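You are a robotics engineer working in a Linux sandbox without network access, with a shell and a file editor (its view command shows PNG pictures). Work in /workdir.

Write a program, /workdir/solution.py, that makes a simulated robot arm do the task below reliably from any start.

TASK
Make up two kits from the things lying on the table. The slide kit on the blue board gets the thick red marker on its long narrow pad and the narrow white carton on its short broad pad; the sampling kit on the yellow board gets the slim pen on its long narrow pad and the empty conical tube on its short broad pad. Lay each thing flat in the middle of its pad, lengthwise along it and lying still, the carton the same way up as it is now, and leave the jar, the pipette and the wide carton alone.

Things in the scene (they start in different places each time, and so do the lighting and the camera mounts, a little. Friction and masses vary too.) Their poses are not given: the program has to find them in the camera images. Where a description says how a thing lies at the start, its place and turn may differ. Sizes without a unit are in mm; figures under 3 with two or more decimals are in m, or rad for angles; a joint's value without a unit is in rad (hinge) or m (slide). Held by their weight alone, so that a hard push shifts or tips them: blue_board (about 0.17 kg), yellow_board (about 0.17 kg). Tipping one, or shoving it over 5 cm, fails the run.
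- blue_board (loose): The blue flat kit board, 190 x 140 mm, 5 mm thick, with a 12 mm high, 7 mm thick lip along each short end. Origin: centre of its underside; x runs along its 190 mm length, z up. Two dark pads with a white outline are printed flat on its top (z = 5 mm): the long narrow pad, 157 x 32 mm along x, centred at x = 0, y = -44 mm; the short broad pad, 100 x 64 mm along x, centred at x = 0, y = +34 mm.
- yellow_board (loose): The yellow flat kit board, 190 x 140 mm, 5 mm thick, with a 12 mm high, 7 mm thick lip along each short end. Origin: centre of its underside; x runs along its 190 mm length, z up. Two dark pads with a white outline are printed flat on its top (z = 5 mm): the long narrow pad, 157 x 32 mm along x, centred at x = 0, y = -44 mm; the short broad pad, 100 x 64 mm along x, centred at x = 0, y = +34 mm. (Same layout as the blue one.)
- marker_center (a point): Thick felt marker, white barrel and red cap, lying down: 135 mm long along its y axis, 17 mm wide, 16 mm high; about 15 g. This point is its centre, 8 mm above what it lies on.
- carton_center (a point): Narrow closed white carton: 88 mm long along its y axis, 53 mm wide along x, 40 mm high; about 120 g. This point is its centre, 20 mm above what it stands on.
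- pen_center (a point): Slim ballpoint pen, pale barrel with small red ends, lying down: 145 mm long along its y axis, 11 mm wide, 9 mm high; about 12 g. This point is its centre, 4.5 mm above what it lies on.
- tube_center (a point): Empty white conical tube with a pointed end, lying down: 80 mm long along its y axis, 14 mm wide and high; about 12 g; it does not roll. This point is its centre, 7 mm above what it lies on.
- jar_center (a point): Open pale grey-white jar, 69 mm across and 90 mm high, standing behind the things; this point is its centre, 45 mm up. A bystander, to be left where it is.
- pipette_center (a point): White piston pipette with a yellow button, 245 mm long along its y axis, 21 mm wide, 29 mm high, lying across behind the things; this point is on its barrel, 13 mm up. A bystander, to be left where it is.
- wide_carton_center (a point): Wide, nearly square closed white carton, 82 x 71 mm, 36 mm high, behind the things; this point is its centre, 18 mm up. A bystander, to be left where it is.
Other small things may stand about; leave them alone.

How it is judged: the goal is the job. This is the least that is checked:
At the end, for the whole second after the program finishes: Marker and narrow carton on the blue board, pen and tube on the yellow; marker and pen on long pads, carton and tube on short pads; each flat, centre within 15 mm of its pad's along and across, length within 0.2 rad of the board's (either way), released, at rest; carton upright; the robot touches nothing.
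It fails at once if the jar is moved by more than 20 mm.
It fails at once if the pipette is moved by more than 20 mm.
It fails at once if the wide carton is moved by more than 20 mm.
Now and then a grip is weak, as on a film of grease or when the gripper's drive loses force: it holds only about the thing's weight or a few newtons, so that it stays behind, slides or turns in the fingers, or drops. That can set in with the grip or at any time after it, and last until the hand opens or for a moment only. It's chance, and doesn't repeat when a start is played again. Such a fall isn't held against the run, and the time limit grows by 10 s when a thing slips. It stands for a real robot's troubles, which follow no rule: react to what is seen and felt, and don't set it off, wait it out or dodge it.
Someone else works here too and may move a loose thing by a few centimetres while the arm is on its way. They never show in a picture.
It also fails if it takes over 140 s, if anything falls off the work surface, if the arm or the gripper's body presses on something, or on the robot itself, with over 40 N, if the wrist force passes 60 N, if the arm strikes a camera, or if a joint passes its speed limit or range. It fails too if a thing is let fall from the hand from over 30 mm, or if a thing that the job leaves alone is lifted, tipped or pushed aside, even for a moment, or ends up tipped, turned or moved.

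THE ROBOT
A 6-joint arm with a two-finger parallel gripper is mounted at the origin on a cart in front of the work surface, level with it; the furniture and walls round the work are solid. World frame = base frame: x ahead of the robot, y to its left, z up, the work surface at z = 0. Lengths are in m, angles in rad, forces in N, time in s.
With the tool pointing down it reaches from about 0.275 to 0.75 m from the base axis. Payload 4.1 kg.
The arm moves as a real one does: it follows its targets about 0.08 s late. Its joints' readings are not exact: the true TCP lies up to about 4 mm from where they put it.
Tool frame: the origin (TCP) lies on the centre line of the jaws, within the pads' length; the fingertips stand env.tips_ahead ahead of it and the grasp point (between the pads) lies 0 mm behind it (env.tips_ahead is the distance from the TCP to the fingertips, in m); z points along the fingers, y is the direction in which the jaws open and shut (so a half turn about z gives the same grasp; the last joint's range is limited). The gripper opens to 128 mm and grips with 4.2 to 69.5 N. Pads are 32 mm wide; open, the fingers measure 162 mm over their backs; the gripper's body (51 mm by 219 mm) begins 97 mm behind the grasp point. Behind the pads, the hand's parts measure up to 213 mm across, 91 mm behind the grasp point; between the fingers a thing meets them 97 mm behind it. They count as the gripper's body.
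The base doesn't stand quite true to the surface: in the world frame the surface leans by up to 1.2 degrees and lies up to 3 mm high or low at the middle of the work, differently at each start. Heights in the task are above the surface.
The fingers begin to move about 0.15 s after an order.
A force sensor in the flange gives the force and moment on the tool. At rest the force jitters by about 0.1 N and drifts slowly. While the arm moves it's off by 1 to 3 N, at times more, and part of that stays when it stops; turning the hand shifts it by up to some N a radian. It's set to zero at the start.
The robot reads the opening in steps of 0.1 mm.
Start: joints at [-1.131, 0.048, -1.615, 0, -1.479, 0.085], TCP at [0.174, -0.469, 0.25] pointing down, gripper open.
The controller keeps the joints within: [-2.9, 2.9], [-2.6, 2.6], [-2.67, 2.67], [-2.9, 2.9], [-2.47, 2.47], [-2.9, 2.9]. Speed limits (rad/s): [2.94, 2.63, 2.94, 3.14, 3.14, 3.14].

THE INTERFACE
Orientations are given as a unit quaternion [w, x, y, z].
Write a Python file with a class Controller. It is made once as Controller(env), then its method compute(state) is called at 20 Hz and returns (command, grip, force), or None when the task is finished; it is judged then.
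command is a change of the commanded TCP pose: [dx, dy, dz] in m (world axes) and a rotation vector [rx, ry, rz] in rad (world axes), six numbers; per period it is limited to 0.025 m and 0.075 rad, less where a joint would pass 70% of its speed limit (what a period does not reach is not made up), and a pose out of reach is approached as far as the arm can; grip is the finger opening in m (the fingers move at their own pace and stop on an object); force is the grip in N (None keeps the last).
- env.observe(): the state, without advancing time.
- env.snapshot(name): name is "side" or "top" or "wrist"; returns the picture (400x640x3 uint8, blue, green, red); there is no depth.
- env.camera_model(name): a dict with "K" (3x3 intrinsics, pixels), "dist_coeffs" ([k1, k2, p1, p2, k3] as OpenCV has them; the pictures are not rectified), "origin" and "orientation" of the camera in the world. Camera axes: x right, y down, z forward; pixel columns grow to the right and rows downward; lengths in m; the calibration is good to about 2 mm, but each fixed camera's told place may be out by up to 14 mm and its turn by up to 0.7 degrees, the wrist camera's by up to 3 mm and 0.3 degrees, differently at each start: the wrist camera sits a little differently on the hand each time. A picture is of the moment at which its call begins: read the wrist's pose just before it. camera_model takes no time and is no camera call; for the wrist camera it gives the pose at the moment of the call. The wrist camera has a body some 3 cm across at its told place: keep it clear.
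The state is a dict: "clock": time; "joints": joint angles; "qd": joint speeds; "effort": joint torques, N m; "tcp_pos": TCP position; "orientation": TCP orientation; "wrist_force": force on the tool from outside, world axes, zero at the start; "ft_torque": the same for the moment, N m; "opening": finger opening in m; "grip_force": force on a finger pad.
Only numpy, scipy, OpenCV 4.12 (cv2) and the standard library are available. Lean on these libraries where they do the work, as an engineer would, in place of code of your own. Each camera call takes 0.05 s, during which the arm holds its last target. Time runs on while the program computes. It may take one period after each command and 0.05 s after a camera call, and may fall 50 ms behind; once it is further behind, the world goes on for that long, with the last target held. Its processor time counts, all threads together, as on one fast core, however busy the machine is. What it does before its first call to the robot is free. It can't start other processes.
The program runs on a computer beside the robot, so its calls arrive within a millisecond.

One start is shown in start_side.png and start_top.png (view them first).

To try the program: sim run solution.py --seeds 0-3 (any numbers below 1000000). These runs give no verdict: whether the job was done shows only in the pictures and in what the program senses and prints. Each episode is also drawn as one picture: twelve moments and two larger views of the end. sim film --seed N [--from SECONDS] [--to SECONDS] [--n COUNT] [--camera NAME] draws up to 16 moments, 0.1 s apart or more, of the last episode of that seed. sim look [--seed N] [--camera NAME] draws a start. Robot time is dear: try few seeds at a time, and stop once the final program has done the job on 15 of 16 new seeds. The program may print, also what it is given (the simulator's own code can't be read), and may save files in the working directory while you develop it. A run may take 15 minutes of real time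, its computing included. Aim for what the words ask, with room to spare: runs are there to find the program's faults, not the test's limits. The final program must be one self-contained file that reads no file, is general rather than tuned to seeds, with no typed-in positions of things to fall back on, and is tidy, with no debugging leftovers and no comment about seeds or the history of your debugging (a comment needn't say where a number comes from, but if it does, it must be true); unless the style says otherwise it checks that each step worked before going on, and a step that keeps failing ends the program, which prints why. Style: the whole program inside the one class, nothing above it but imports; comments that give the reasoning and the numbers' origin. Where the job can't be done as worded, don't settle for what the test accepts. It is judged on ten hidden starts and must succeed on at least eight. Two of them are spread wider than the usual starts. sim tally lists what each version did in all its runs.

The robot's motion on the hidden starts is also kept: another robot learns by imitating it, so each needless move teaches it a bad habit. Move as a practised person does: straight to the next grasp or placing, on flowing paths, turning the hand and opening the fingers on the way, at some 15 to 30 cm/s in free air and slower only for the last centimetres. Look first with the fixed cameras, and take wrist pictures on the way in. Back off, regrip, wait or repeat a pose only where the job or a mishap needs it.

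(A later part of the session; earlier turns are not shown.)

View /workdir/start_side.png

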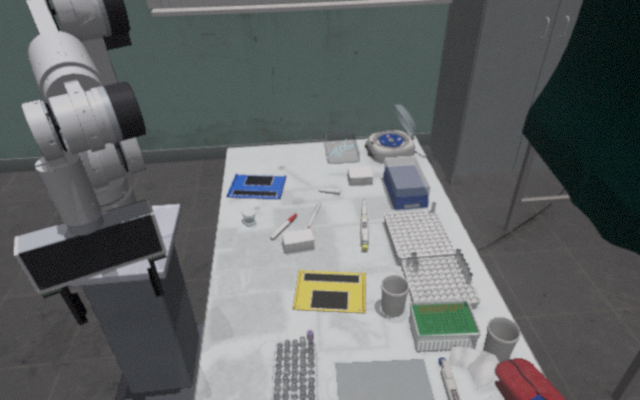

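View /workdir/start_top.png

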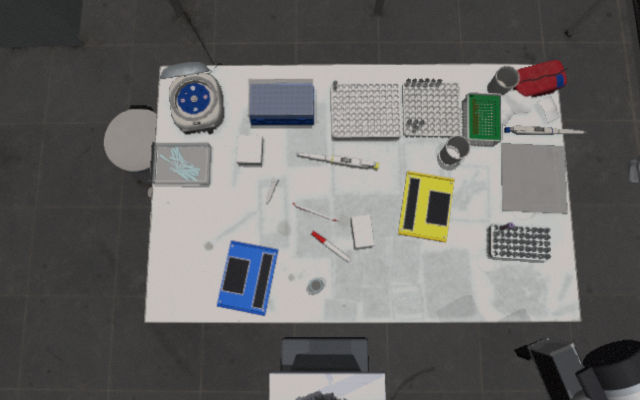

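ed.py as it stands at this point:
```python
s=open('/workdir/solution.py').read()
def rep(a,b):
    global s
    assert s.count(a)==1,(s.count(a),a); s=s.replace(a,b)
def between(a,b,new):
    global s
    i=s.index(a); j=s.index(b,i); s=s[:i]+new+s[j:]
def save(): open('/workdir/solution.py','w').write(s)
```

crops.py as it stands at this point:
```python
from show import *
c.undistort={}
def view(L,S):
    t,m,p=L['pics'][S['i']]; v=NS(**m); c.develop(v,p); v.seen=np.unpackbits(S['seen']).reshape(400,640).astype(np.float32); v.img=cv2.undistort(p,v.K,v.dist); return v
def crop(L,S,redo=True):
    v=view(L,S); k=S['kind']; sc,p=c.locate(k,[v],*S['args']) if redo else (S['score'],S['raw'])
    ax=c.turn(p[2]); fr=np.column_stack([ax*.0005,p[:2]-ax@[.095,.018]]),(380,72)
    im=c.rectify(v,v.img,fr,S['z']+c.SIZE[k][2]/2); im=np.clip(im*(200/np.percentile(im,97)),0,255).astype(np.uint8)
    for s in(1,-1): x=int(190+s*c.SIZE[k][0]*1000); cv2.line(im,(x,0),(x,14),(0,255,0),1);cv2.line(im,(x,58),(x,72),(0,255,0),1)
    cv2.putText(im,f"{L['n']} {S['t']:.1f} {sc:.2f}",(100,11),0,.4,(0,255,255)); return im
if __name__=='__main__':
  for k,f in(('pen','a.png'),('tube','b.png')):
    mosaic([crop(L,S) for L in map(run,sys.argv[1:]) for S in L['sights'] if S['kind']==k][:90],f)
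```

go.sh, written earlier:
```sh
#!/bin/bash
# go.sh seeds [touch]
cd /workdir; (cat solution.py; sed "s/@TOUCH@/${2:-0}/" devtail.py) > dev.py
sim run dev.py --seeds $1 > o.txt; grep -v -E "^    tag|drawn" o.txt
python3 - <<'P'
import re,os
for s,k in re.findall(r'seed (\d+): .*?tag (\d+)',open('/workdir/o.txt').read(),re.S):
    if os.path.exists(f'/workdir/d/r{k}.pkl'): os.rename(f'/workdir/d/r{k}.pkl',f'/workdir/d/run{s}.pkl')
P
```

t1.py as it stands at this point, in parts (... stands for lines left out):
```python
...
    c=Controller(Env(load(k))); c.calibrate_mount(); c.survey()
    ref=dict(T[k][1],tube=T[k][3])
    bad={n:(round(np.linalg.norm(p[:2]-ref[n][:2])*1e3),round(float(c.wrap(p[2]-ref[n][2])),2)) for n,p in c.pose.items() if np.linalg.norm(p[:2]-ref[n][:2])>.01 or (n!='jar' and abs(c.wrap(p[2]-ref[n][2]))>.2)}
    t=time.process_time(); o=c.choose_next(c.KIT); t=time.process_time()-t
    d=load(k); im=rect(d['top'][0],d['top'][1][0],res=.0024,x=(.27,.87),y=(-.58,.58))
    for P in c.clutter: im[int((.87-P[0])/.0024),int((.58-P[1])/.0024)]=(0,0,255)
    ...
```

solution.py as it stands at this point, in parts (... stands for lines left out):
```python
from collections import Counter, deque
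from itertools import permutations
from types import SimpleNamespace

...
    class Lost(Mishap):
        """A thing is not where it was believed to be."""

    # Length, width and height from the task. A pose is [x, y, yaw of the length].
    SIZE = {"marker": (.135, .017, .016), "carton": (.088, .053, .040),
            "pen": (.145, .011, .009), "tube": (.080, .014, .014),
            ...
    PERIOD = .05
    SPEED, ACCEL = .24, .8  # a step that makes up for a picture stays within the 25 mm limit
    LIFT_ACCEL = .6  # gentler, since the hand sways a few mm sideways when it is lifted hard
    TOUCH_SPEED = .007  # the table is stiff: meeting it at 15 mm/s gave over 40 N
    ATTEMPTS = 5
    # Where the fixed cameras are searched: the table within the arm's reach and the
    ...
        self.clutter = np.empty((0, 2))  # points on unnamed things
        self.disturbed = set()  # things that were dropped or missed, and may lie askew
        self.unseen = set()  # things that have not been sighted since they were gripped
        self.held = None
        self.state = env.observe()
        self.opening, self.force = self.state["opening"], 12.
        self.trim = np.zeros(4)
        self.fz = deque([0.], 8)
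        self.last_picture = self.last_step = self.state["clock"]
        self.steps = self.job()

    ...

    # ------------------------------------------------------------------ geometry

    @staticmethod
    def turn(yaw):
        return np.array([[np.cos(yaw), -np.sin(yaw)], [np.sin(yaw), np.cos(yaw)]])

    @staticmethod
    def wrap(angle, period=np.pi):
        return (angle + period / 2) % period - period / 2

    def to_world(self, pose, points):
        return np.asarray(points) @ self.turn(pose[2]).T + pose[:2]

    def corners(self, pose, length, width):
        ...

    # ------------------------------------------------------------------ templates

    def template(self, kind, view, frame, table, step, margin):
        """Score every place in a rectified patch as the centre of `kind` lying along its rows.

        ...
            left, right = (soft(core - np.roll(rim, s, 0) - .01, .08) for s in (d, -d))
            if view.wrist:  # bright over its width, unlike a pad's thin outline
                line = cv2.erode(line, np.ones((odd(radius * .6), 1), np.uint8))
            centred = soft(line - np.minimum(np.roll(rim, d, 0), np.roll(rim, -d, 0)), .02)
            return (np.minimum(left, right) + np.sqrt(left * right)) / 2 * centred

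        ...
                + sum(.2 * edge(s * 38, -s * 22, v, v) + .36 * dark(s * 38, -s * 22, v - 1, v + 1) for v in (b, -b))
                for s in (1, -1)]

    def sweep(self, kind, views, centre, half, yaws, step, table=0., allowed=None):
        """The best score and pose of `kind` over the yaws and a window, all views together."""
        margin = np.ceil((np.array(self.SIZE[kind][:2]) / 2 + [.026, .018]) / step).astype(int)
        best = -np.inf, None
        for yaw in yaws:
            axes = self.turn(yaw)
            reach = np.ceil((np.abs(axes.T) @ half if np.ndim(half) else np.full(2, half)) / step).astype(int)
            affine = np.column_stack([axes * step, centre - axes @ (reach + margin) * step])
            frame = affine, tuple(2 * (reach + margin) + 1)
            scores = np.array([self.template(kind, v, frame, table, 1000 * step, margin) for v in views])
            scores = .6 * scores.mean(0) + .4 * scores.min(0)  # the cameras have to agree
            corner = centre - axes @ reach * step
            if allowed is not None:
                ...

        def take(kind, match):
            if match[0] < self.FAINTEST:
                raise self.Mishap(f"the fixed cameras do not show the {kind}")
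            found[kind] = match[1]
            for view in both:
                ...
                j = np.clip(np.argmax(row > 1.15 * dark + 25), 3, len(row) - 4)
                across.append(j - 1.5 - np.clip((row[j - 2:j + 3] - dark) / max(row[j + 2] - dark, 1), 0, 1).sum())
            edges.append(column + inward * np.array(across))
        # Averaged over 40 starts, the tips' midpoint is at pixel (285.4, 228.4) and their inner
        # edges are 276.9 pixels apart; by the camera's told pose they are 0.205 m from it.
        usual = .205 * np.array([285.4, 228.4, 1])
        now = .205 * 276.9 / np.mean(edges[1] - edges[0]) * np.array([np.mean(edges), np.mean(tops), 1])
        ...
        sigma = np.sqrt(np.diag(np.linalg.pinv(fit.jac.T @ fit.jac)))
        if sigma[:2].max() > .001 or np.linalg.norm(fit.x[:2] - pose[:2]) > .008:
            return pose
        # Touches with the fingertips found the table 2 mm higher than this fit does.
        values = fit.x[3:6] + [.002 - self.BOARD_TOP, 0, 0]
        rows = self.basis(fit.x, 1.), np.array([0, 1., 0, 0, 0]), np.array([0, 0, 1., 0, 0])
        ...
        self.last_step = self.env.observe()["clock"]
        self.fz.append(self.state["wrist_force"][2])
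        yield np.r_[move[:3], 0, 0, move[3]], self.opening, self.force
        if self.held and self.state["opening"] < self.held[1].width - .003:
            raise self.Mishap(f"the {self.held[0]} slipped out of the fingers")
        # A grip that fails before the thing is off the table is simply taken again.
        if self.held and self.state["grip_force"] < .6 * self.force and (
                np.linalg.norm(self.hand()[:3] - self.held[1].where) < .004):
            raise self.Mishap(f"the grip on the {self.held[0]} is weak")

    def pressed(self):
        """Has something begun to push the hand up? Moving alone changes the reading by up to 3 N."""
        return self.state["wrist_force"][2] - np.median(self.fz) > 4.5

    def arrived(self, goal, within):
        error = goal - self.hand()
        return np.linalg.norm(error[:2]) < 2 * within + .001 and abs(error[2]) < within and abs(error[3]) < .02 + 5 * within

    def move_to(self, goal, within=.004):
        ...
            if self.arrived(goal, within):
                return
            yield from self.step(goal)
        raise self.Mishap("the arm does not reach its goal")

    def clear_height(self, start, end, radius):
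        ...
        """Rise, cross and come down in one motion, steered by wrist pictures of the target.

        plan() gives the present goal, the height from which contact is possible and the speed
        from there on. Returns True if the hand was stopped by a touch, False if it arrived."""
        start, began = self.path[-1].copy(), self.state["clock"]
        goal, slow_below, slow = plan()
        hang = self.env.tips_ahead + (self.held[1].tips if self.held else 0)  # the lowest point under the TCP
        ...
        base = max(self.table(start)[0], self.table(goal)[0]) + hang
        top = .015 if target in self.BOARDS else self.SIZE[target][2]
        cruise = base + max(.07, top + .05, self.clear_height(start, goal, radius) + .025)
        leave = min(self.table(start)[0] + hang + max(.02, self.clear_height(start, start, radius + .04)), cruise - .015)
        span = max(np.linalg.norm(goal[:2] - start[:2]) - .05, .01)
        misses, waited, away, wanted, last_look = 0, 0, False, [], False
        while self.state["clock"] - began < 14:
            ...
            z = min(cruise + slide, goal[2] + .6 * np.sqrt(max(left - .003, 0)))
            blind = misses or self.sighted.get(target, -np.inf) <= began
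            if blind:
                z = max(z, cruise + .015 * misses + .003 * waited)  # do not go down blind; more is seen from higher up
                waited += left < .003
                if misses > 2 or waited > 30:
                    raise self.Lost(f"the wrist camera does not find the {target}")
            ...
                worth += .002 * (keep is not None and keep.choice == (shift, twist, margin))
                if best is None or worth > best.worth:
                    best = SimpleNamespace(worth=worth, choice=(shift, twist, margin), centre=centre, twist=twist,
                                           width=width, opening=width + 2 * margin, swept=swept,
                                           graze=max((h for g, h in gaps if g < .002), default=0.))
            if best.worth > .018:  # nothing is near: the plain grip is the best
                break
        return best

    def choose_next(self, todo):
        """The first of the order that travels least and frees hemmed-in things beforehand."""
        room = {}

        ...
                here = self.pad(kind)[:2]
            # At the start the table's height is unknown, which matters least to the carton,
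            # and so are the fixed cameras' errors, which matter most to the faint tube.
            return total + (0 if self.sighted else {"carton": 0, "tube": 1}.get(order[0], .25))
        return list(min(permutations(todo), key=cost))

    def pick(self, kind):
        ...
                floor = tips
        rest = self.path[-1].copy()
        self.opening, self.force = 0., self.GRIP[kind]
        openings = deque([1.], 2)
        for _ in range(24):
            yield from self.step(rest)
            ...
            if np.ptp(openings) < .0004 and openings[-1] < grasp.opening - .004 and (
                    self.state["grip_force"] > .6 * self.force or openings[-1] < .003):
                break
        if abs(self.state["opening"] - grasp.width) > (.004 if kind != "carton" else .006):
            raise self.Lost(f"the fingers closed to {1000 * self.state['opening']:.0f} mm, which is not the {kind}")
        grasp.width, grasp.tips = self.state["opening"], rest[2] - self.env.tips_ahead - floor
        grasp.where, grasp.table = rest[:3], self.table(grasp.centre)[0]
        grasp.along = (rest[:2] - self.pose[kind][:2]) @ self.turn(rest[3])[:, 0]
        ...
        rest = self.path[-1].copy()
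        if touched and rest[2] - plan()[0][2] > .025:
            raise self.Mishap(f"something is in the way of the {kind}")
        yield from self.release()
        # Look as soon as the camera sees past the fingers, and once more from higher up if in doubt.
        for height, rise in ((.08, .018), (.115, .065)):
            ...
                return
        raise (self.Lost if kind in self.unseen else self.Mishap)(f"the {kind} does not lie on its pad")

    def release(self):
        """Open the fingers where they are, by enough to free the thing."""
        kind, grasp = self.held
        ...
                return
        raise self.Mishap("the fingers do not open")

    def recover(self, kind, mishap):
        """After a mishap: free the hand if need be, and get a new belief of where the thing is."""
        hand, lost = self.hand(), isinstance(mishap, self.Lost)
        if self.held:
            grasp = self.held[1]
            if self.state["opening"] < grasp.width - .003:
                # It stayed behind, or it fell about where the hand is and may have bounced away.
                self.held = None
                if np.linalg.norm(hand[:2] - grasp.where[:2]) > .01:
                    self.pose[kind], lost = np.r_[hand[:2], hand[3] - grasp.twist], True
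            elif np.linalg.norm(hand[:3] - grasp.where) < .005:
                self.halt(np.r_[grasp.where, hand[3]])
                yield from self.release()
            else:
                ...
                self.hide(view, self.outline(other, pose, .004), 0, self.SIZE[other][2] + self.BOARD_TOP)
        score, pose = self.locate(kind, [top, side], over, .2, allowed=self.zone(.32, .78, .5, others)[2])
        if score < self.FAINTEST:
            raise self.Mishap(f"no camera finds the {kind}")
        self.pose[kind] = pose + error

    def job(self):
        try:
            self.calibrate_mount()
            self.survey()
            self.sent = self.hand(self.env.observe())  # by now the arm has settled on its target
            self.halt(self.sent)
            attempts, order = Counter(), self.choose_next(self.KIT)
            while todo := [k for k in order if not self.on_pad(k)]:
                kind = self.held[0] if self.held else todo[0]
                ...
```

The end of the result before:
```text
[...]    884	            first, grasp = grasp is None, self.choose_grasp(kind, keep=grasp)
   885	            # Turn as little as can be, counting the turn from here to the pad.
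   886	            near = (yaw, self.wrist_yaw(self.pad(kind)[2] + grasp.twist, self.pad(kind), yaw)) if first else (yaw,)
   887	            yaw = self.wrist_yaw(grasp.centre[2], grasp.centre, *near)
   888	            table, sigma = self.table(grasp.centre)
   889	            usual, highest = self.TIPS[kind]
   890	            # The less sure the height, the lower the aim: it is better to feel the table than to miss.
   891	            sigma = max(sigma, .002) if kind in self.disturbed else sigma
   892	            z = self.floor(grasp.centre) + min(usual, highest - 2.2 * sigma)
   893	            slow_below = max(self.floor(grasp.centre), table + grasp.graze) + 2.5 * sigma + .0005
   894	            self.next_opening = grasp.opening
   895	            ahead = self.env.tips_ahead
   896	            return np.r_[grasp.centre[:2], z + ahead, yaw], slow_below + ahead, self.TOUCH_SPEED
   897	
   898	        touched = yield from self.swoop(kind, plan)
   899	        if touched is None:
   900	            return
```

```bash
cd /workdir; cp solution.py prev.py; python3 - <<'E'
from ed import *
import ed
between('    def template(self','    def sweep(','''    @staticmethod
    def soft(x, half):
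        """Saturate, so that a faint but complete outline beats one strong edge."""
        x = np.maximum(x, 0)
        return x / (x + np.float32(half))

    class Patch:
        """A view rectified onto a level plane, with the thing's length u along its rows and v across.
        Its lengths, and those in the templates, are in mm."""

        def __init__(self, view, rectified, step, margin):
            self.view, self.rectified, self.step, self.margin = view, rectified, step, margin
            self.near = view.wrist
            self.blur = 1.2 if self.near else 2.5  # about how wide an edge is in this camera
            self.seen = rectified(view.seen)

        def px(self, mm):
            return int(round(mm / self.step))

        def size(self, along, across):
            return 2 * self.px(along / 2) + 1, 2 * self.px(across / 2) + 1

        def kernel(self, along, across):
            return np.ones(self.size(along, across)[::-1], np.uint8)

        def cue(self, name):
            return self.rectified(self.view.cues[name])

        def boxes(self, layer):
            """mean(u0, u1, v0, v1): the layer's mean over that box round every place. Hidden parts count 0."""
            sums = cv2.integral(layer * self.seen, sdepth=cv2.CV_32F)
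            cols, rows = np.array(layer.shape[::-1]) - 2 * self.margin

            def mean(u0, u1, v0, v1):
                u0, u1 = (self.px(u) + self.margin[0] + i for i, u in enumerate(sorted((u0, u1))))
                v0, v1 = (self.px(v) + self.margin[1] + i for i, v in enumerate(sorted((v0, v1))))
                return (sums[v1:v1 + rows, u1:u1 + cols] - sums[v0:v0 + rows, u1:u1 + cols]
                        - sums[v1:v1 + rows, u0:u0 + cols] + sums[v0:v0 + rows, u0:u0 + cols]) / ((u1 - u0) * (v1 - v0))
            return mean

        def slope(self, light, axis, run):
            """Change of brightness over edges `run` long; axis 0 is across the thing, 1 along it."""
            line = cv2.blur(light, self.size(run, 0) if axis == 0 else self.size(0, run))
            d = max(self.px(self.blur), 1)
            return np.roll(line, -d, axis) - np.roll(line, d, axis)

        def rod(self, light, radius):
            """Boxes of how much a place looks like a white rod: brighter than both of its rims."""
            soft = Controller.soft
            line = cv2.blur(light, self.size(10, 0))
            core = cv2.dilate(line, self.kernel(0, .8 * radius))
            rim = cv2.erode(line, self.kernel(0, 2 * self.blur + 2))
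            rims = [np.roll(rim, s * self.px(radius + self.blur / 2), 0) for s in (1, -1)]
            left, right = (soft(core - r - .01, .08) for r in rims)
            if self.near:  # bright over its width, unlike a pad's thin outline
                line = cv2.erode(line, self.kernel(0, .6 * radius))
            centred = soft(line - np.minimum(*rims), .02)
            return self.boxes((np.minimum(left, right) + np.sqrt(left * right)) / 2 * centred)

    # Each template scores every place of a patch as the centre of a thing with the half length a
    # and the half width b. It returns one map for each way round that the thing can lie.

    def score_board(self, p, a, b, kind):
        """The board's colour everywhere but on the two pads and round about."""
        colour = p.boxes(np.clip(p.cue(kind) / .06 - 1.5, -1, 1))

        def amount(half_u, half_v, v=0.):
            return colour(-half_u, half_u, v - half_v, v + half_v) * half_u * half_v
        whole = 2 * amount(a, b) - amount(a + 8, b + 8)
        pads = [sum(amount(500 * length, 500 * width, 1000 * s * y)
                    for length, width, y in (self.LONG_PAD, self.SHORT_PAD)) for s in (1, -1)]
        return [(whole - 2 * pad) / ((a + 8) * (b + 8)) for pad in pads]

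    def score_carton(self, p, a, b, kind):
        """The lid's four edges, best where the inside is the brighter, round a plain or printed face."""
        light, score = p.cue("light"), 0
        for axis in (0, 1):
            slope = p.slope(light, axis, 14)
            up, down = self.soft(slope, .05), self.soft(-slope, .05)
            for s, inward, outward in ((-1, up, down), (1, down, up)):
                edge = p.boxes(inward + .5 * outward)
                score += (edge(-a + 4, a - 4, s * b, s * b) if axis == 0 else edge(s * a, s * a, -b + 4, b - 4)) / 4
            if not p.near:
                score -= .4 * p.boxes(up + down)(-a + 7, a - 7, -b + 7, b - 7)
        if p.near:
            # The cyan print shows even where lid and table are equally white. It counts only
            # on white: a board's colours and its dark pads rule a place out.
            cyan, square = p.cue("blue"), p.kernel(8, 8)
            foreign = ((cyan > .2) | (p.cue("yellow") > .1) | (light < p.view.white - 1.2)).astype(np.uint8)
            dots = np.clip(cv2.morphologyEx(cyan, cv2.MORPH_TOPHAT, square) / .012 - 1, 0, 1)
            dots = p.boxes(cv2.dilate(dots * (1 - cv2.dilate(foreign, square)), square))
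            around = dots(-a - 14, a + 14, -b - 14, b + 14) * (a + 14) * (b + 14) / (a * b)
            score += 2 * dots(-a, a, -b, b) - around - 2 * p.boxes(foreign)(-a + 3, a - 3, -b + 3, b - 3)
        return [score]

    def score_jar(self, p, a, b, kind):
        """Seen from above: a round rim with the dark wall inside it."""
        light, n = p.cue("light"), p.px(a + 10)
        y, x = np.mgrid[-n:n + 1, -n:n + 1].astype(np.float32) * p.step
        radius = np.hypot(x, y) + 1e-6
        ring = np.exp(-((radius - a) / 2) ** 2)
        gx, gy = p.slope(light, 1, 0), p.slope(light, 0, 0)
        weight = 1 / (gx * gx + gy * gy + .01)
        # Doubled angles, so that an edge counts whichever side is the brighter.
        radial = (cv2.filter2D((gx * gx - gy * gy) * weight, -1, ring * (x * x - y * y) / radius ** 2)
                  + cv2.filter2D(2 * gx * gy * weight, -1, ring * 2 * x * y / radius ** 2)) / ring.sum()
        dark = self.soft(np.median(light) - light, .2)
        return [p.boxes(radial)(0, 0, 0, 0) + .3 * p.boxes(dark)(-25, 25, -25, 25)]

    def score_pipette(self, p, a, b, kind):
        """A long lone rod that ends in a yellow button."""
        light = p.cue("light")
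        rod, yellow = p.rod(light, 8), p.boxes(self.soft(p.cue("yellow") - .03, .05))
        lengthwise = self.soft(np.abs(p.slope(light, 0, 30)), .1) - self.soft(np.abs(p.slope(light, 1, 8)), .1)
        barrel = rod(-a, a, -2, 2) - (rod(-a, a, 16, 18) + rod(-a, a, -18, -16)) / 2
        barrel += p.boxes(lengthwise)(-a, a, -10, 10)
        return [(barrel + yellow(s * (a - 10), s * a, -6, 6) - yellow(s * (a - 50), s * (a - 25), -12, 12)
                 - yellow(s * (a + 8), s * (a + 14), -12, 12)) / 2 for s in (1, -1)]

    def score_marker(self, p, a, b, kind):
        """The red cap is the last 47 mm, then comes a white band. The barrel is white too,
        unless the marker has rolled and shows its red label."""
        rod, red = p.rod(p.cue("light"), b), p.boxes(np.clip(p.cue("red") / .2, 0, 1))
        scores = []
        for s in (1, -1):
            cap = s * (a - 47), s * a
            around = (red(s * (a - 55), s * (a - 50), -6, 6) + red(s * (a + 3), s * (a + 12), -8, 8)
                      + red(*cap, 10, 14) + red(*cap, -14, -10))
            barrel = np.maximum(rod(-s * a, s * (a - 52), -1, 1), red(-s * 50, s * 8, -5, 5))
            scores.append((red(*cap, -6, 6) - around / 2) * (.6 + .4 * barrel))
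        return scores

    def score_pen(self, p, a, b, kind):
        """A thin rod with a red button 69 mm from its centre and a red cone 62 mm the other way.
        The red clip beside the button's end tells the two apart."""
        tint = p.cue("red").clip(-.01)  # a board's colours count as no red, not as less than none
        tint = cv2.morphologyEx(tint, cv2.MORPH_TOPHAT, p.kernel(12, 12))
        red = p.boxes(self.soft(tint - .012, .05 if p.near else .015))
        barrel = .35 * p.rod(p.cue("light"), 4.5)(-54, 54, -1, 1) - .5 * red(-50, 50, -2, 2)
        scores = []
        for s in (1, -1):
            button, cone = red(s * 66, s * 72, -2, 2), red(-s * 66, -s * 58, -2, 2)
            clip = np.maximum(red(s * 26, s * 54, 5, 8), red(s * 26, s * 54, -8, -5))
            scores.append(barrel + .15 * (button + cone) + .35 * np.minimum(button, cone) + .4 * clip.clip(0, .25))
        return scores

    def score_tube(self, p, a, b, kind):
        """White on white, so many weak signs are added up. Their weights were fitted to labelled pictures."""
        soft, light = self.soft, p.cue("light")
        rod = p.rod(light, b)
        # It is white all through, unlike a strip of a board, and has no red cap like the marker's barrel.
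        tinted = p.boxes(((p.cue("blue") > .1) | (p.cue("yellow") > .1)).astype(np.float32))
        red = p.boxes(np.clip(p.cue("red") / .1 - 1, 0, 1))
        coloured = 2 * tinted(-a + 14, a - 14, -2, 2) + 3 * red(-a - 20, a + 20, -4, 4)

        if p.near:
            # A smooth rod with sharp, darker rims and clear table beside it, which stops at
            # both ends, one square and one a 16 mm cone.
            cross = p.boxes(soft(np.abs(p.slope(light, 1, 8)) - .01, .06))
            edge = p.boxes(cv2.dilate(soft(np.abs(p.slope(light, 0, 8)) - .01, .06), p.kernel(0, 1.5)))
            dips = cv2.morphologyEx(cv2.blur(light, p.size(8, 0)), cv2.MORPH_BLACKHAT, p.kernel(0, 8))
            dark = p.boxes(soft(dips - .01, .05))
            against = (.36 * np.maximum(rod(a + 6, a + 22, -2, 2), rod(-a - 22, -a - 6, -2, 2))
                       + .2 * (edge(46, 58, -9, 9) + edge(-58, -46, -9, 9))
                       + .27 * (edge(-a, a, 13, 15) + edge(-a, a, -15, -13))
                       + 1.23 * cross(-20, 20, -3, 3) + coloured / 2)
            return [.35 * np.minimum(rod(s * a, s * 8, -1, 1), rod(s * 8, -s * 26, -1, 1))
                    + .26 * rod(-s * 26, -s * 36, -1, 1) + .19 * cross(s * a, s * a, -4, 4) - against
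                    + sum(.2 * edge(s * 38, -s * 22, v, v) + .36 * dark(s * 38, -s * 22, v - 1, v + 1) for v in (b, -b))
                    for s in (1, -1)]

        # From afar a rim is often lost in the white, but there is always a short streak of
        # fine lines with the same plain table all round.
        def fine_lines(run, over):
            line = cv2.blur(light, p.size(*run))
            return soft(np.abs(line - cv2.blur(line, p.size(*over))) - .003, .02)
        along, cross = fine_lines((15, 0), (0, 10)), fine_lines((0, 15), (10, 0))
        streak, busy, lines, level = map(p.boxes, (along - cross, along + cross, along, light - light.mean()))
        thirds = [streak(u - 11, u + 11, -8, 8) for u in (-23, 0, 23)]
        halves = rod(-34, 0, -1, 1), rod(0, 34, -1, 1)
        return [.09 * sum(thirds) + .21 * np.min(thirds, 0) + .14 * sum(halves) + .18 * np.minimum(*halves)
                + .4 * np.minimum(lines(-34, 34, 3, 9), lines(-34, 34, -9, -3))
                - .11 * np.maximum(streak(a + 8, a + 24, -8, 8), streak(-a - 24, -a - 8, -8, 8)).clip(0)
                - .07 * (busy(a + 10, a + 24, -16, 16) + busy(-a - 24, -a - 10, -16, 16))
                - .17 * soft(np.abs(level(-a, a, 15, 22) - level(-a, a, -22, -15)), .15) - coloured]

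''')
rep('''        margin = np.ceil((np.array(self.SIZE[kind][:2]) / 2 + [.026, .018]) / step).astype(int)
''','''        length, width, height = self.SIZE[kind]
        # The template, and the height of the plane in which what it looks for lies.
        template, z = {"blue": (self.score_board, self.BOARD_TOP), "yellow": (self.score_board, self.BOARD_TOP),
                       "carton": (self.score_carton, height), "wide carton": (self.score_carton, height),
                       "jar": (self.score_jar, height), "pipette": (self.score_pipette, height / 2),
                       "marker": (self.score_marker, height / 2), "pen": (self.score_pen, height / 2),
                       "tube": (self.score_tube, height / 2)}[kind]
        margin = np.ceil(np.array([length / 2 + .026, width / 2 + .018]) / step).astype(int)
''')
rep('''            scores = np.array([self.template(kind, v, frame, table, 1000 * step, margin) for v in views])
''','''            patches = (self.Patch(view, partial(self.rectify, view, frame=frame, z=table + z), 1000 * step, margin)
                       for view in views)
            scores = np.array([template(patch, 500 * length, 500 * width, kind) for patch in patches])
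''')
rep("from itertools","from functools import partial\nfrom itertools")
ed.s=ed.s.replace("self.soft(","self.Patch.soft(").replace("soft, light = self.soft,","soft, light = p.soft,")
rep('''    @staticmethod
    def soft(x, half):
        """Saturate, so that a faint but complete outline beats one strong edge."""
        x = np.maximum(x, 0)
        return x / (x + np.float32(half))

''','')
rep('''        def px(self, mm):''','''        @staticmethod
        def soft(x, half):
            """Saturate, so that a faint but complete outline beats one strong edge."""
            x = np.maximum(x, 0)
            return x / (x + np.float32(half))

        def px(self, mm):''')
ed.s=ed.s.replace("self.Patch.soft(","p.soft(")
rep("            soft = Controller.soft\n","")
rep("(soft(core - r","(self.soft(core - r"); rep("centred = soft(","centred = self.soft(")

# ---- behaviour
rep('''        if self.held and self.state["opening"] < self.held[1].width - .003:
            raise''','''        if self.slipped():
            raise''')
rep('''    def pressed(self):''','''    def slipped(self):
        """Have the fingers shut too far to be holding the thing? Settling in them takes only a few mm."""
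        return self.held and self.state["opening"] < .6 * self.SIZE[self.held[0]][1]

    def pressed(self):''')
rep('''            if self.state["opening"] < grasp.width - .003:''','''            if self.slipped():''')
between("        openings = deque([1.], 2)","        if abs(self.state[\"opening\"] - grasp.width)",'''        still = 0  # periods for which the fingers have not moved, once they have started
        for _ in range(24):
            before = self.state["opening"]
            yield from self.step(rest)
            still = (still + 1) * (before - .0004 < self.state["opening"] < grasp.opening - .004)
            if still > (self.state["grip_force"] < .6 * self.force):
                break
''')
rep('''grasp.width, grasp.tips = self.state["opening"], rest[2]''','''grasp.tips = rest[2]''')
between('    def release(self):','    def recover(','''    def release(self, room):
        """Open the fingers where they are, until each is `room` off the thing."""
        kind, grasp = self.held
        rest, width, self.held = self.path[-1].copy(), self.state["opening"], None
        self.pose[kind] = np.r_[self.to_world(rest[[0, 1, 3]], [-grasp.along, 0]), rest[3] - grasp.twist]
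        self.opening = self.next_opening = width + 2 * room
        for _ in range(20):
            yield from self.step(rest)
            if self.state["opening"] > width + .004:
                return
        raise self.Failure("the fingers do not open")

''')
rep('''        yield from self.release()
        # Look''','''        yield from self.release(.011)
        # Look''')
rep("yield from self.release()","yield from self.release(grasp.margin)")
rep("width=width, opening=width + 2 * margin, swept=swept,","width=width, margin=margin, opening=width + 2 * margin, swept=swept,")
rep('''    # Length, width and height''','''    class Failure(Exception):
        """Trying again would not help; the program ends."""

    # Length, width and height''')
rep('raise self.Mishap(f"the fixed cameras do not','raise self.Failure(f"the fixed cameras do not')
rep('raise self.Mishap(f"no camera','raise self.Failure(f"no camera')
rep('raise self.Mishap("the arm does not reach its goal")','raise self.Failure("the arm does not reach its goal")')
ed.s=ed.s[:ed.s.index('    def job(self):')]+'''    def deliver(self, kind):
        """Get one thing onto its pad, through whatever mishaps."""
        mishap = None
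        for _ in range(self.ATTEMPTS):
            try:
                if mishap:
                    yield from self.recover(kind, mishap)
                if not self.held and not self.on_pad(kind):
                    yield from self.pick(kind)
                if self.held:
                    yield from self.place(kind)
                return
            except self.Mishap as error:
                print(f"{self.state['clock']:.1f} s: {error}")
                mishap = error
        raise self.Failure(f"the {kind} failed {self.ATTEMPTS} times, in the end because {mishap}")

    def job(self):
        try:
            self.calibrate_mount()
            self.survey()
            self.halt(self.sent)
            order = self.choose_order()
            # A thing that is later seen to be off its pad comes up again.
            for _ in range(2 * len(order)):
                kind = next((k for k in order if not self.on_pad(k)), None)
                if kind is None:
                    break
                yield from self.deliver(kind)
            else:
                raise self.Failure("things keep leaving their pads")
            here = self.path[-1]
            yield from self.move_to(np.r_[here[:2], max(here[2], self.table(here)[0] + .09), here[3]], .002)
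            print("Both kits are made up.")
        except self.Failure as failure:
            print(f"Stopping: {failure}.")
'''
rep("            self.halt(self.sent)\n","")
rep('''        self.opening, self.force = self.state["opening"], 12.
        self.trim = np.zeros(4)
        self.fz = deque([0.], 8)
''','''        self.opening, self.force = self.state["opening"], 12.  # the orders to the gripper
        self.next_opening = self.opening  # to be ordered once there is room for it
        self.sent = self.hand()  # the sum of all commands so far
        self.trim = np.zeros(4)
        self.halt(self.sent)
        self.fz = deque([0.], 8)  # the latest upward forces
''')
rep('''        self.held = None
        self.state''','''        self.next_best = None  # goes on to the next match in the first pictures
        self.held = None  # the thing in the hand and how it is gripped
        self.state''')
rep('''    def choose_next(self, todo):
        """The first of the order that''','''    def choose_order(self):
        """The order that''')
rep('''total + (0 if self.sighted else {"carton": 0, "tube": 1}.get(order[0], .25))
        return list(min(permutations(todo), key=cost))''','''total + {"carton": 0, "tube": 1}.get(order[0], .25)
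        return min(permutations(self.KIT), key=cost)''')
rep('''        # Averaged over 40 starts, the tips' midpoint is at pixel (285.4, 228.4) and their inner
        # edges are 276.9 pixels apart; by the camera's told pose they are 0.205 m from it.''','''        # On average over many mountings, the tips' midpoint is at pixel (285.4, 228.4) and their
        # inner edges are 276.9 pixels apart; by the camera's told pose they are 0.205 m from it.''')
rep("the table is stiff: meeting it at 15 mm/s gave over 40 N","the table is stiff: meeting it at 15 mm/s makes over 40 N")
rep('''speed
        from there on. Returns True if the hand was stopped by a touch, False if it arrived."""''','''speed
        from there on, or no goal to call it off. Returns True if a touch stopped the hand,
        False if it arrived and None if it was called off."""''')
rep("# Touches with the fingertips found the table 2 mm higher than this fit does.","# Calibrated against fingertip touches: the table is 2 mm higher than this fit puts it.")
rep('''                z = max(z, cruise + .015 * misses + .003 * waited)  # do not go down blind; more is seen from higher up
''','''                z = max(z, cruise + .015 * misses + .003 * waited)  # stay up; more is seen from higher
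''')
rep('''        leave = min(self.table(start)[0] + hang + max(.02, self.clear_height(start, start, radius + .04)), cruise - .015)
''','''        # The level motion starts once the hand is above whatever stands round it.
        leave = self.table(start)[0] + hang + max(.02, self.clear_height(start, start, radius + .04))
        leave = min(leave, cruise - .015)
''')
rep('''        return np.linalg.norm(error[:2]) < 2 * within + .001 and abs(error[2]) < within and abs(error[3]) < .02 + 5 * within''','''        return (np.linalg.norm(error[:2]) < 2 * within + .001 and abs(error[2]) < within
                and abs(error[3]) < .02 + 5 * within)''')
save()
E
sed -i 's/c.choose_next(c.KIT)/c.choose_order()/' t1.py; export OMP_NUM_THREADS=1 OPENBLAS_NUM_THREADS=1; python3 t1.py
python3 - <<'E'
from crops import *
import prev
c0=prev.Controller.__new__(prev.Controller); w=0
for n in (9,22):
    L=run(n)
    for S in L['sights']:
        v=view(L,S); a=c.locate(S['kind'],[v],*S['args'][:5]); b=c0.locate(S['kind'],[v],*S['args'][:5]); w=max(w,abs(a[0]-b[0]),np.abs(a[1]-b[1]).max())
print('max diff',w)
E
awk 'length>120{print FILENAME": "FNR": "length}' solution.py; ./go.sh 100-103; ./go.sh 22,1
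```

```text
[(15, {'tube': (10, 0.43)}, 0.03), (18, {'tube': (10, -0.03)}, 0.03), (23, {'tube': (11, -0.11)}, 0.06)] 0.06
max diff 1.1102230246251565e-16
solution.py: 476: 122
solution.py: 661: 131
solution.py: 975: 122
seed 100: ran (32.84 s, 1.59 s of it while the program computed)
  peaks (forces smoothed over 0.04 s; joint_speed as a share of its limit): {'wrist_N': 16.47, 'joint_speed': 0.56}
  printed:
    5.14 at carton touched=False xy=[ 0.622 -0.119] yaw=0.39 tips-table=13.82 sig=1.85
       grip 52.9 F=18.0 [0.    0.    0.015] worth 20
    8.89 at blue touched=True xy=[0.542 0.284] yaw=-0.28 tips-table=16.72 sig=1.44
       placed carton [-1.1 -0.2] -0.0
    12.49 at marker touched=False xy=[ 0.429 -0.025] yaw=0.96 tips-table=3.63 sig=1.58
       grip 15.6 F=11.9 [0.    0.    0.015] worth 20
    15.79 at blue touched=False xy=[0.52 0.21] yaw=-0.28 tips-table=9.20 sig=1.29
       placed marker [ 2. -1.] 0.018
    19.29 at pen touched=True xy=[0.672 0.181] yaw=1.14 tips-table=0.73 sig=1.69
       grip 8.4 F=12.0 [-0.03   0.     0.015] worth 17
    23.54 at yellow touched=False xy=[ 0.576 -0.271] yaw=0.23 tips-table=7.51 sig=0.88
       placed pen [0. 0.] 0.0
    27.09 at tube touched=False xy=[ 0.523 -0.044] yaw=-1.32 tips-table=3.25 sig=0.85
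       grip 13.4 F=12.0 [0.    0.    0.015] worth 20
    30.54 at yellow touched=False xy=[ 0.566 -0.354] yaw=0.24 tips-table=8.84 sig=1.01
       placed tube [2. 2.] 0.0
    Both kits are made up.
seed 101: ran (33.39 s, 1.64 s of it while the program computed)
  peaks (forces smoothed over 0.04 s; joint_speed as a share of its limit): {'wrist_N': 26.09, 'joint_speed': 0.45}
  printed:
    5.74 at carton touched=False xy=[0.588 0.079] yaw=0.08 tips-table=13.64 sig=2.33
       grip 52.9 F=18.0 [0.    0.    0.015] worth 20
    9.14 at blue touched=True xy=[ 0.491 -0.196] yaw=0.05 tips-table=18.42 sig=1.35
       placed carton [ 0.4 -2.5] 0.0
    12.04 at tube touched=False xy=[ 0.513 -0.017] yaw=-0.29 tips-table=2.25 sig=1.77
       grip 13.4 F=12.0 [0.    0.    0.015] worth 20
    16.09 at yellow touched=False xy=[0.548 0.38 ] yaw=-0.09 tips-table=8.00 sig=0.88
       placed tube [0. 3.] 0.0
    19.54 at marker touched=False xy=[0.482 0.092] yaw=1.24 tips-table=3.60 sig=1.00
       grip 15.4 F=12.0 [0.    0.    0.015] worth 20
    23.39 at blue touched=True xy=[ 0.495 -0.273] yaw=0.05 tips-table=9.76 sig=1.41
       placed marker [1.7 0.3] -0.017
    26.59 at pen touched=False xy=[ 0.629 -0.066] yaw=1.31 tips-table=1.16 sig=1.19
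       grip 9.3 F=12.0 [0.    0.    0.015] worth 20
    31.04 at yellow touched=False xy=[0.554 0.458] yaw=-0.08 tips-table=6.74 sig=0.78
       placed pen [-2.  3.] -0.0
    Both kits are made up.
seed 102: ran (32.71 s, 1.71 s of it while the program computed)
  peaks (forces smoothed over 0.04 s; joint_speed as a share of its limit): {'wrist_N': 9.43, 'joint_speed': 0.45}; upsets: ['marker was moved 26 mm at 6.8 s']
  printed:
    5.41 at carton touched=False xy=[ 0.627 -0.098] yaw=-2.12 tips-table=13.17 sig=3.37
       grip 52.9 F=17.9 [0.    0.    0.015] worth 20
    9.86 at blue touched=True xy=[0.479 0.428] yaw=-0.13 tips-table=18.91 sig=1.50
       placed carton [ 0.3 -2.4] -0.0
    13.11 at marker touched=False xy=[0.509 0.243] yaw=-0.61 tips-table=3.70 sig=1.42
       grip 15.5 F=12.0 [0.    0.    0.015] worth 20
    15.76 at blue touched=False xy=[0.469 0.351] yaw=-0.13 tips-table=9.19 sig=1.34
       placed marker [-1.  0.] 0.0
    19.96 at pen touched=True xy=[0.617 0.052] yaw=0.83 tips-table=-0.99 sig=2.35
       grip 9.3 F=12.0 [0.    0.    0.015] worth 20
    23.66 at yellow touched=False xy=[ 0.605 -0.304] yaw=0.03 tips-table=7.27 sig=0.71
       placed pen [-1.  1.] 0.0
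    26.76 at tube touched=False xy=[ 0.473 -0.114] yaw=1.03 tips-table=3.31 sig=1.04
       grip 13.4 F=12.0 [0.    0.    0.015] worth 20
    30.41 at yellow touched=False xy=[ 0.608 -0.382] yaw=0.04 tips-table=8.87 sig=0.77
       placed tube [-4.  2.] 0.0
    Both kits are made up.
seed 103: ran (31.07 s, 1.57 s of it while the program computed)
  peaks (forces smoothed over 0.04 s; joint_speed as a share of its limit): {'wrist_N': 15.37, 'joint_speed': 0.49}; upsets: ['marker was moved 18 mm at 9.0 s']
  printed:
    4.37 at carton touched=False xy=[ 0.477 -0.252] yaw=0.05 tips-table=13.25 sig=4.35
       grip 87.8 F=18.0 [0.    1.571 0.015] worth 15
    7.47 at blue touched=True xy=[ 0.638 -0.248] yaw=-1.36 tips-table=18.31 sig=0.79
       placed carton [-0.5 -0.6] 0.0
    10.57 at tube touched=False xy=[ 0.586 -0.029] yaw=-0.52 tips-table=2.34 sig=1.69
       grip 13.4 F=12.0 [0.    0.    0.015] worth 20
    14.17 at yellow touched=False xy=[0.449 0.314] yaw=0.09 tips-table=7.79 sig=0.89
       placed tube [1. 2.] 0.0
    17.22 at marker touched=False xy=[0.546 0.146] yaw=-1.12 tips-table=3.62 sig=0.71
       grip 15.5 F=12.0 [0.    0.    0.015] worth 20
    21.37 at blue touched=False xy=[ 0.656 -0.326] yaw=0.21 tips-table=8.96 sig=0.83
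       placed marker [-0. -1.] 0.0
    24.37 at pen touched=False xy=[ 0.549 -0.116] yaw=-0.48 tips-table=2.24 sig=0.81
       grip 8.9 F=11.9 [0.    0.    0.015] worth 20
    28.72 at yellow touched=False xy=[0.442 0.392] yaw=0.09 tips-table=7.76 sig=0.82
       placed pen [0. 2.] -0.017
    Both kits are made up.
4 run
seed 22: ran (33.19 s, 1.59 s of it while the program computed)
  peaks (forces smoothed over 0.04 s; joint_speed as a share of its limit): {'wrist_N': 16.25, 'joint_speed': 0.55}
  printed:
    5.09 at carton touched=False xy=[0.429 0.   ] yaw=0.13 tips-table=13.90 sig=3.37
       grip 87.8 F=18.0 [0.    1.571 0.015] worth 15
    8.94 at blue touched=True xy=[ 0.494 -0.233] yaw=1.65 tips-table=20.09 sig=4.16
       placed carton [ 1.3 -2.5] 0.0
    12.34 at tube touched=True xy=[ 0.538 -0.062] yaw=1.28 tips-table=1.95 sig=3.09
       grip 13.4 F=12.0 [0.    0.    0.015] worth 20
    16.24 at yellow touched=False xy=[0.514 0.349] yaw=0.20 tips-table=7.26 sig=0.87
       placed tube [0. 3.] 0.0
    19.74 at marker touched=False xy=[0.524 0.06 ] yaw=0.99 tips-table=3.55 sig=0.39
       grip 15.5 F=12.0 [0.    0.    0.015] worth 20
    23.34 at blue touched=True xy=[ 0.5   -0.311] yaw=0.09 tips-table=9.57 sig=0.83
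       placed marker [-0.5 -1.6] -0.0
    26.59 at pen touched=False xy=[ 0.614 -0.059] yaw=-1.14 tips-table=2.44 sig=0.64
       grip 9.3 F=12.0 [0.    0.    0.015] worth 20
    30.84 at yellow touched=False xy=[0.499 0.426] yaw=0.20 tips-table=7.81 sig=0.79
       placed pen [0. 2.] 0.0
    Both kits are made up.
seed 1: ran (36.01 s, 1.81 s of it while the program computed)
  peaks (forces smoothed over 0.04 s; joint_speed as a share of its limit): {'wrist_N': 18.94, 'joint_speed': 0.45}
  printed:
    6.01 at carton touched=False xy=[0.696 0.042] yaw=-1.67 tips-table=13.91 sig=2.74
       grip 88.0 F=18.0 [0.    1.571 0.015] worth 15
    10.06 at blue touched=True xy=[ 0.426 -0.253] yaw=-1.31 tips-table=17.87 sig=0.80
       placed carton [-1.  -0.2] 0.0
    12.86 at tube touched=False xy=[ 0.57  -0.192] yaw=-1.62 tips-table=3.27 sig=1.28
       grip 13.4 F=12.0 [0.008 0.    0.015] worth 19
    17.46 at yellow touched=False xy=[0.45  0.367] yaw=-0.06 tips-table=8.80 sig=0.87
       placed tube [0. 3.] 0.0
    20.81 at marker touched=False xy=[0.455 0.208] yaw=1.45 tips-table=3.67 sig=0.75
       grip 15.5 F=12.0 [0.    0.    0.015] worth 20
    25.21 at blue touched=True xy=[ 0.447 -0.329] yaw=0.26 tips-table=9.02 sig=0.83
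       placed marker [0.3 0.7] -0.0
    28.81 at pen touched=False xy=[ 0.652 -0.045] yaw=-0.05 tips-table=1.14 sig=1.26
       grip 8.9 F=11.9 [-0.015  0.     0.015] worth 19
    33.66 at yellow touched=False xy=[0.447 0.445] yaw=-0.06 tips-table=6.43 sig=0.82
       placed pen [-0.  2.] -0.017
    Both kits are made up.
2 run
```

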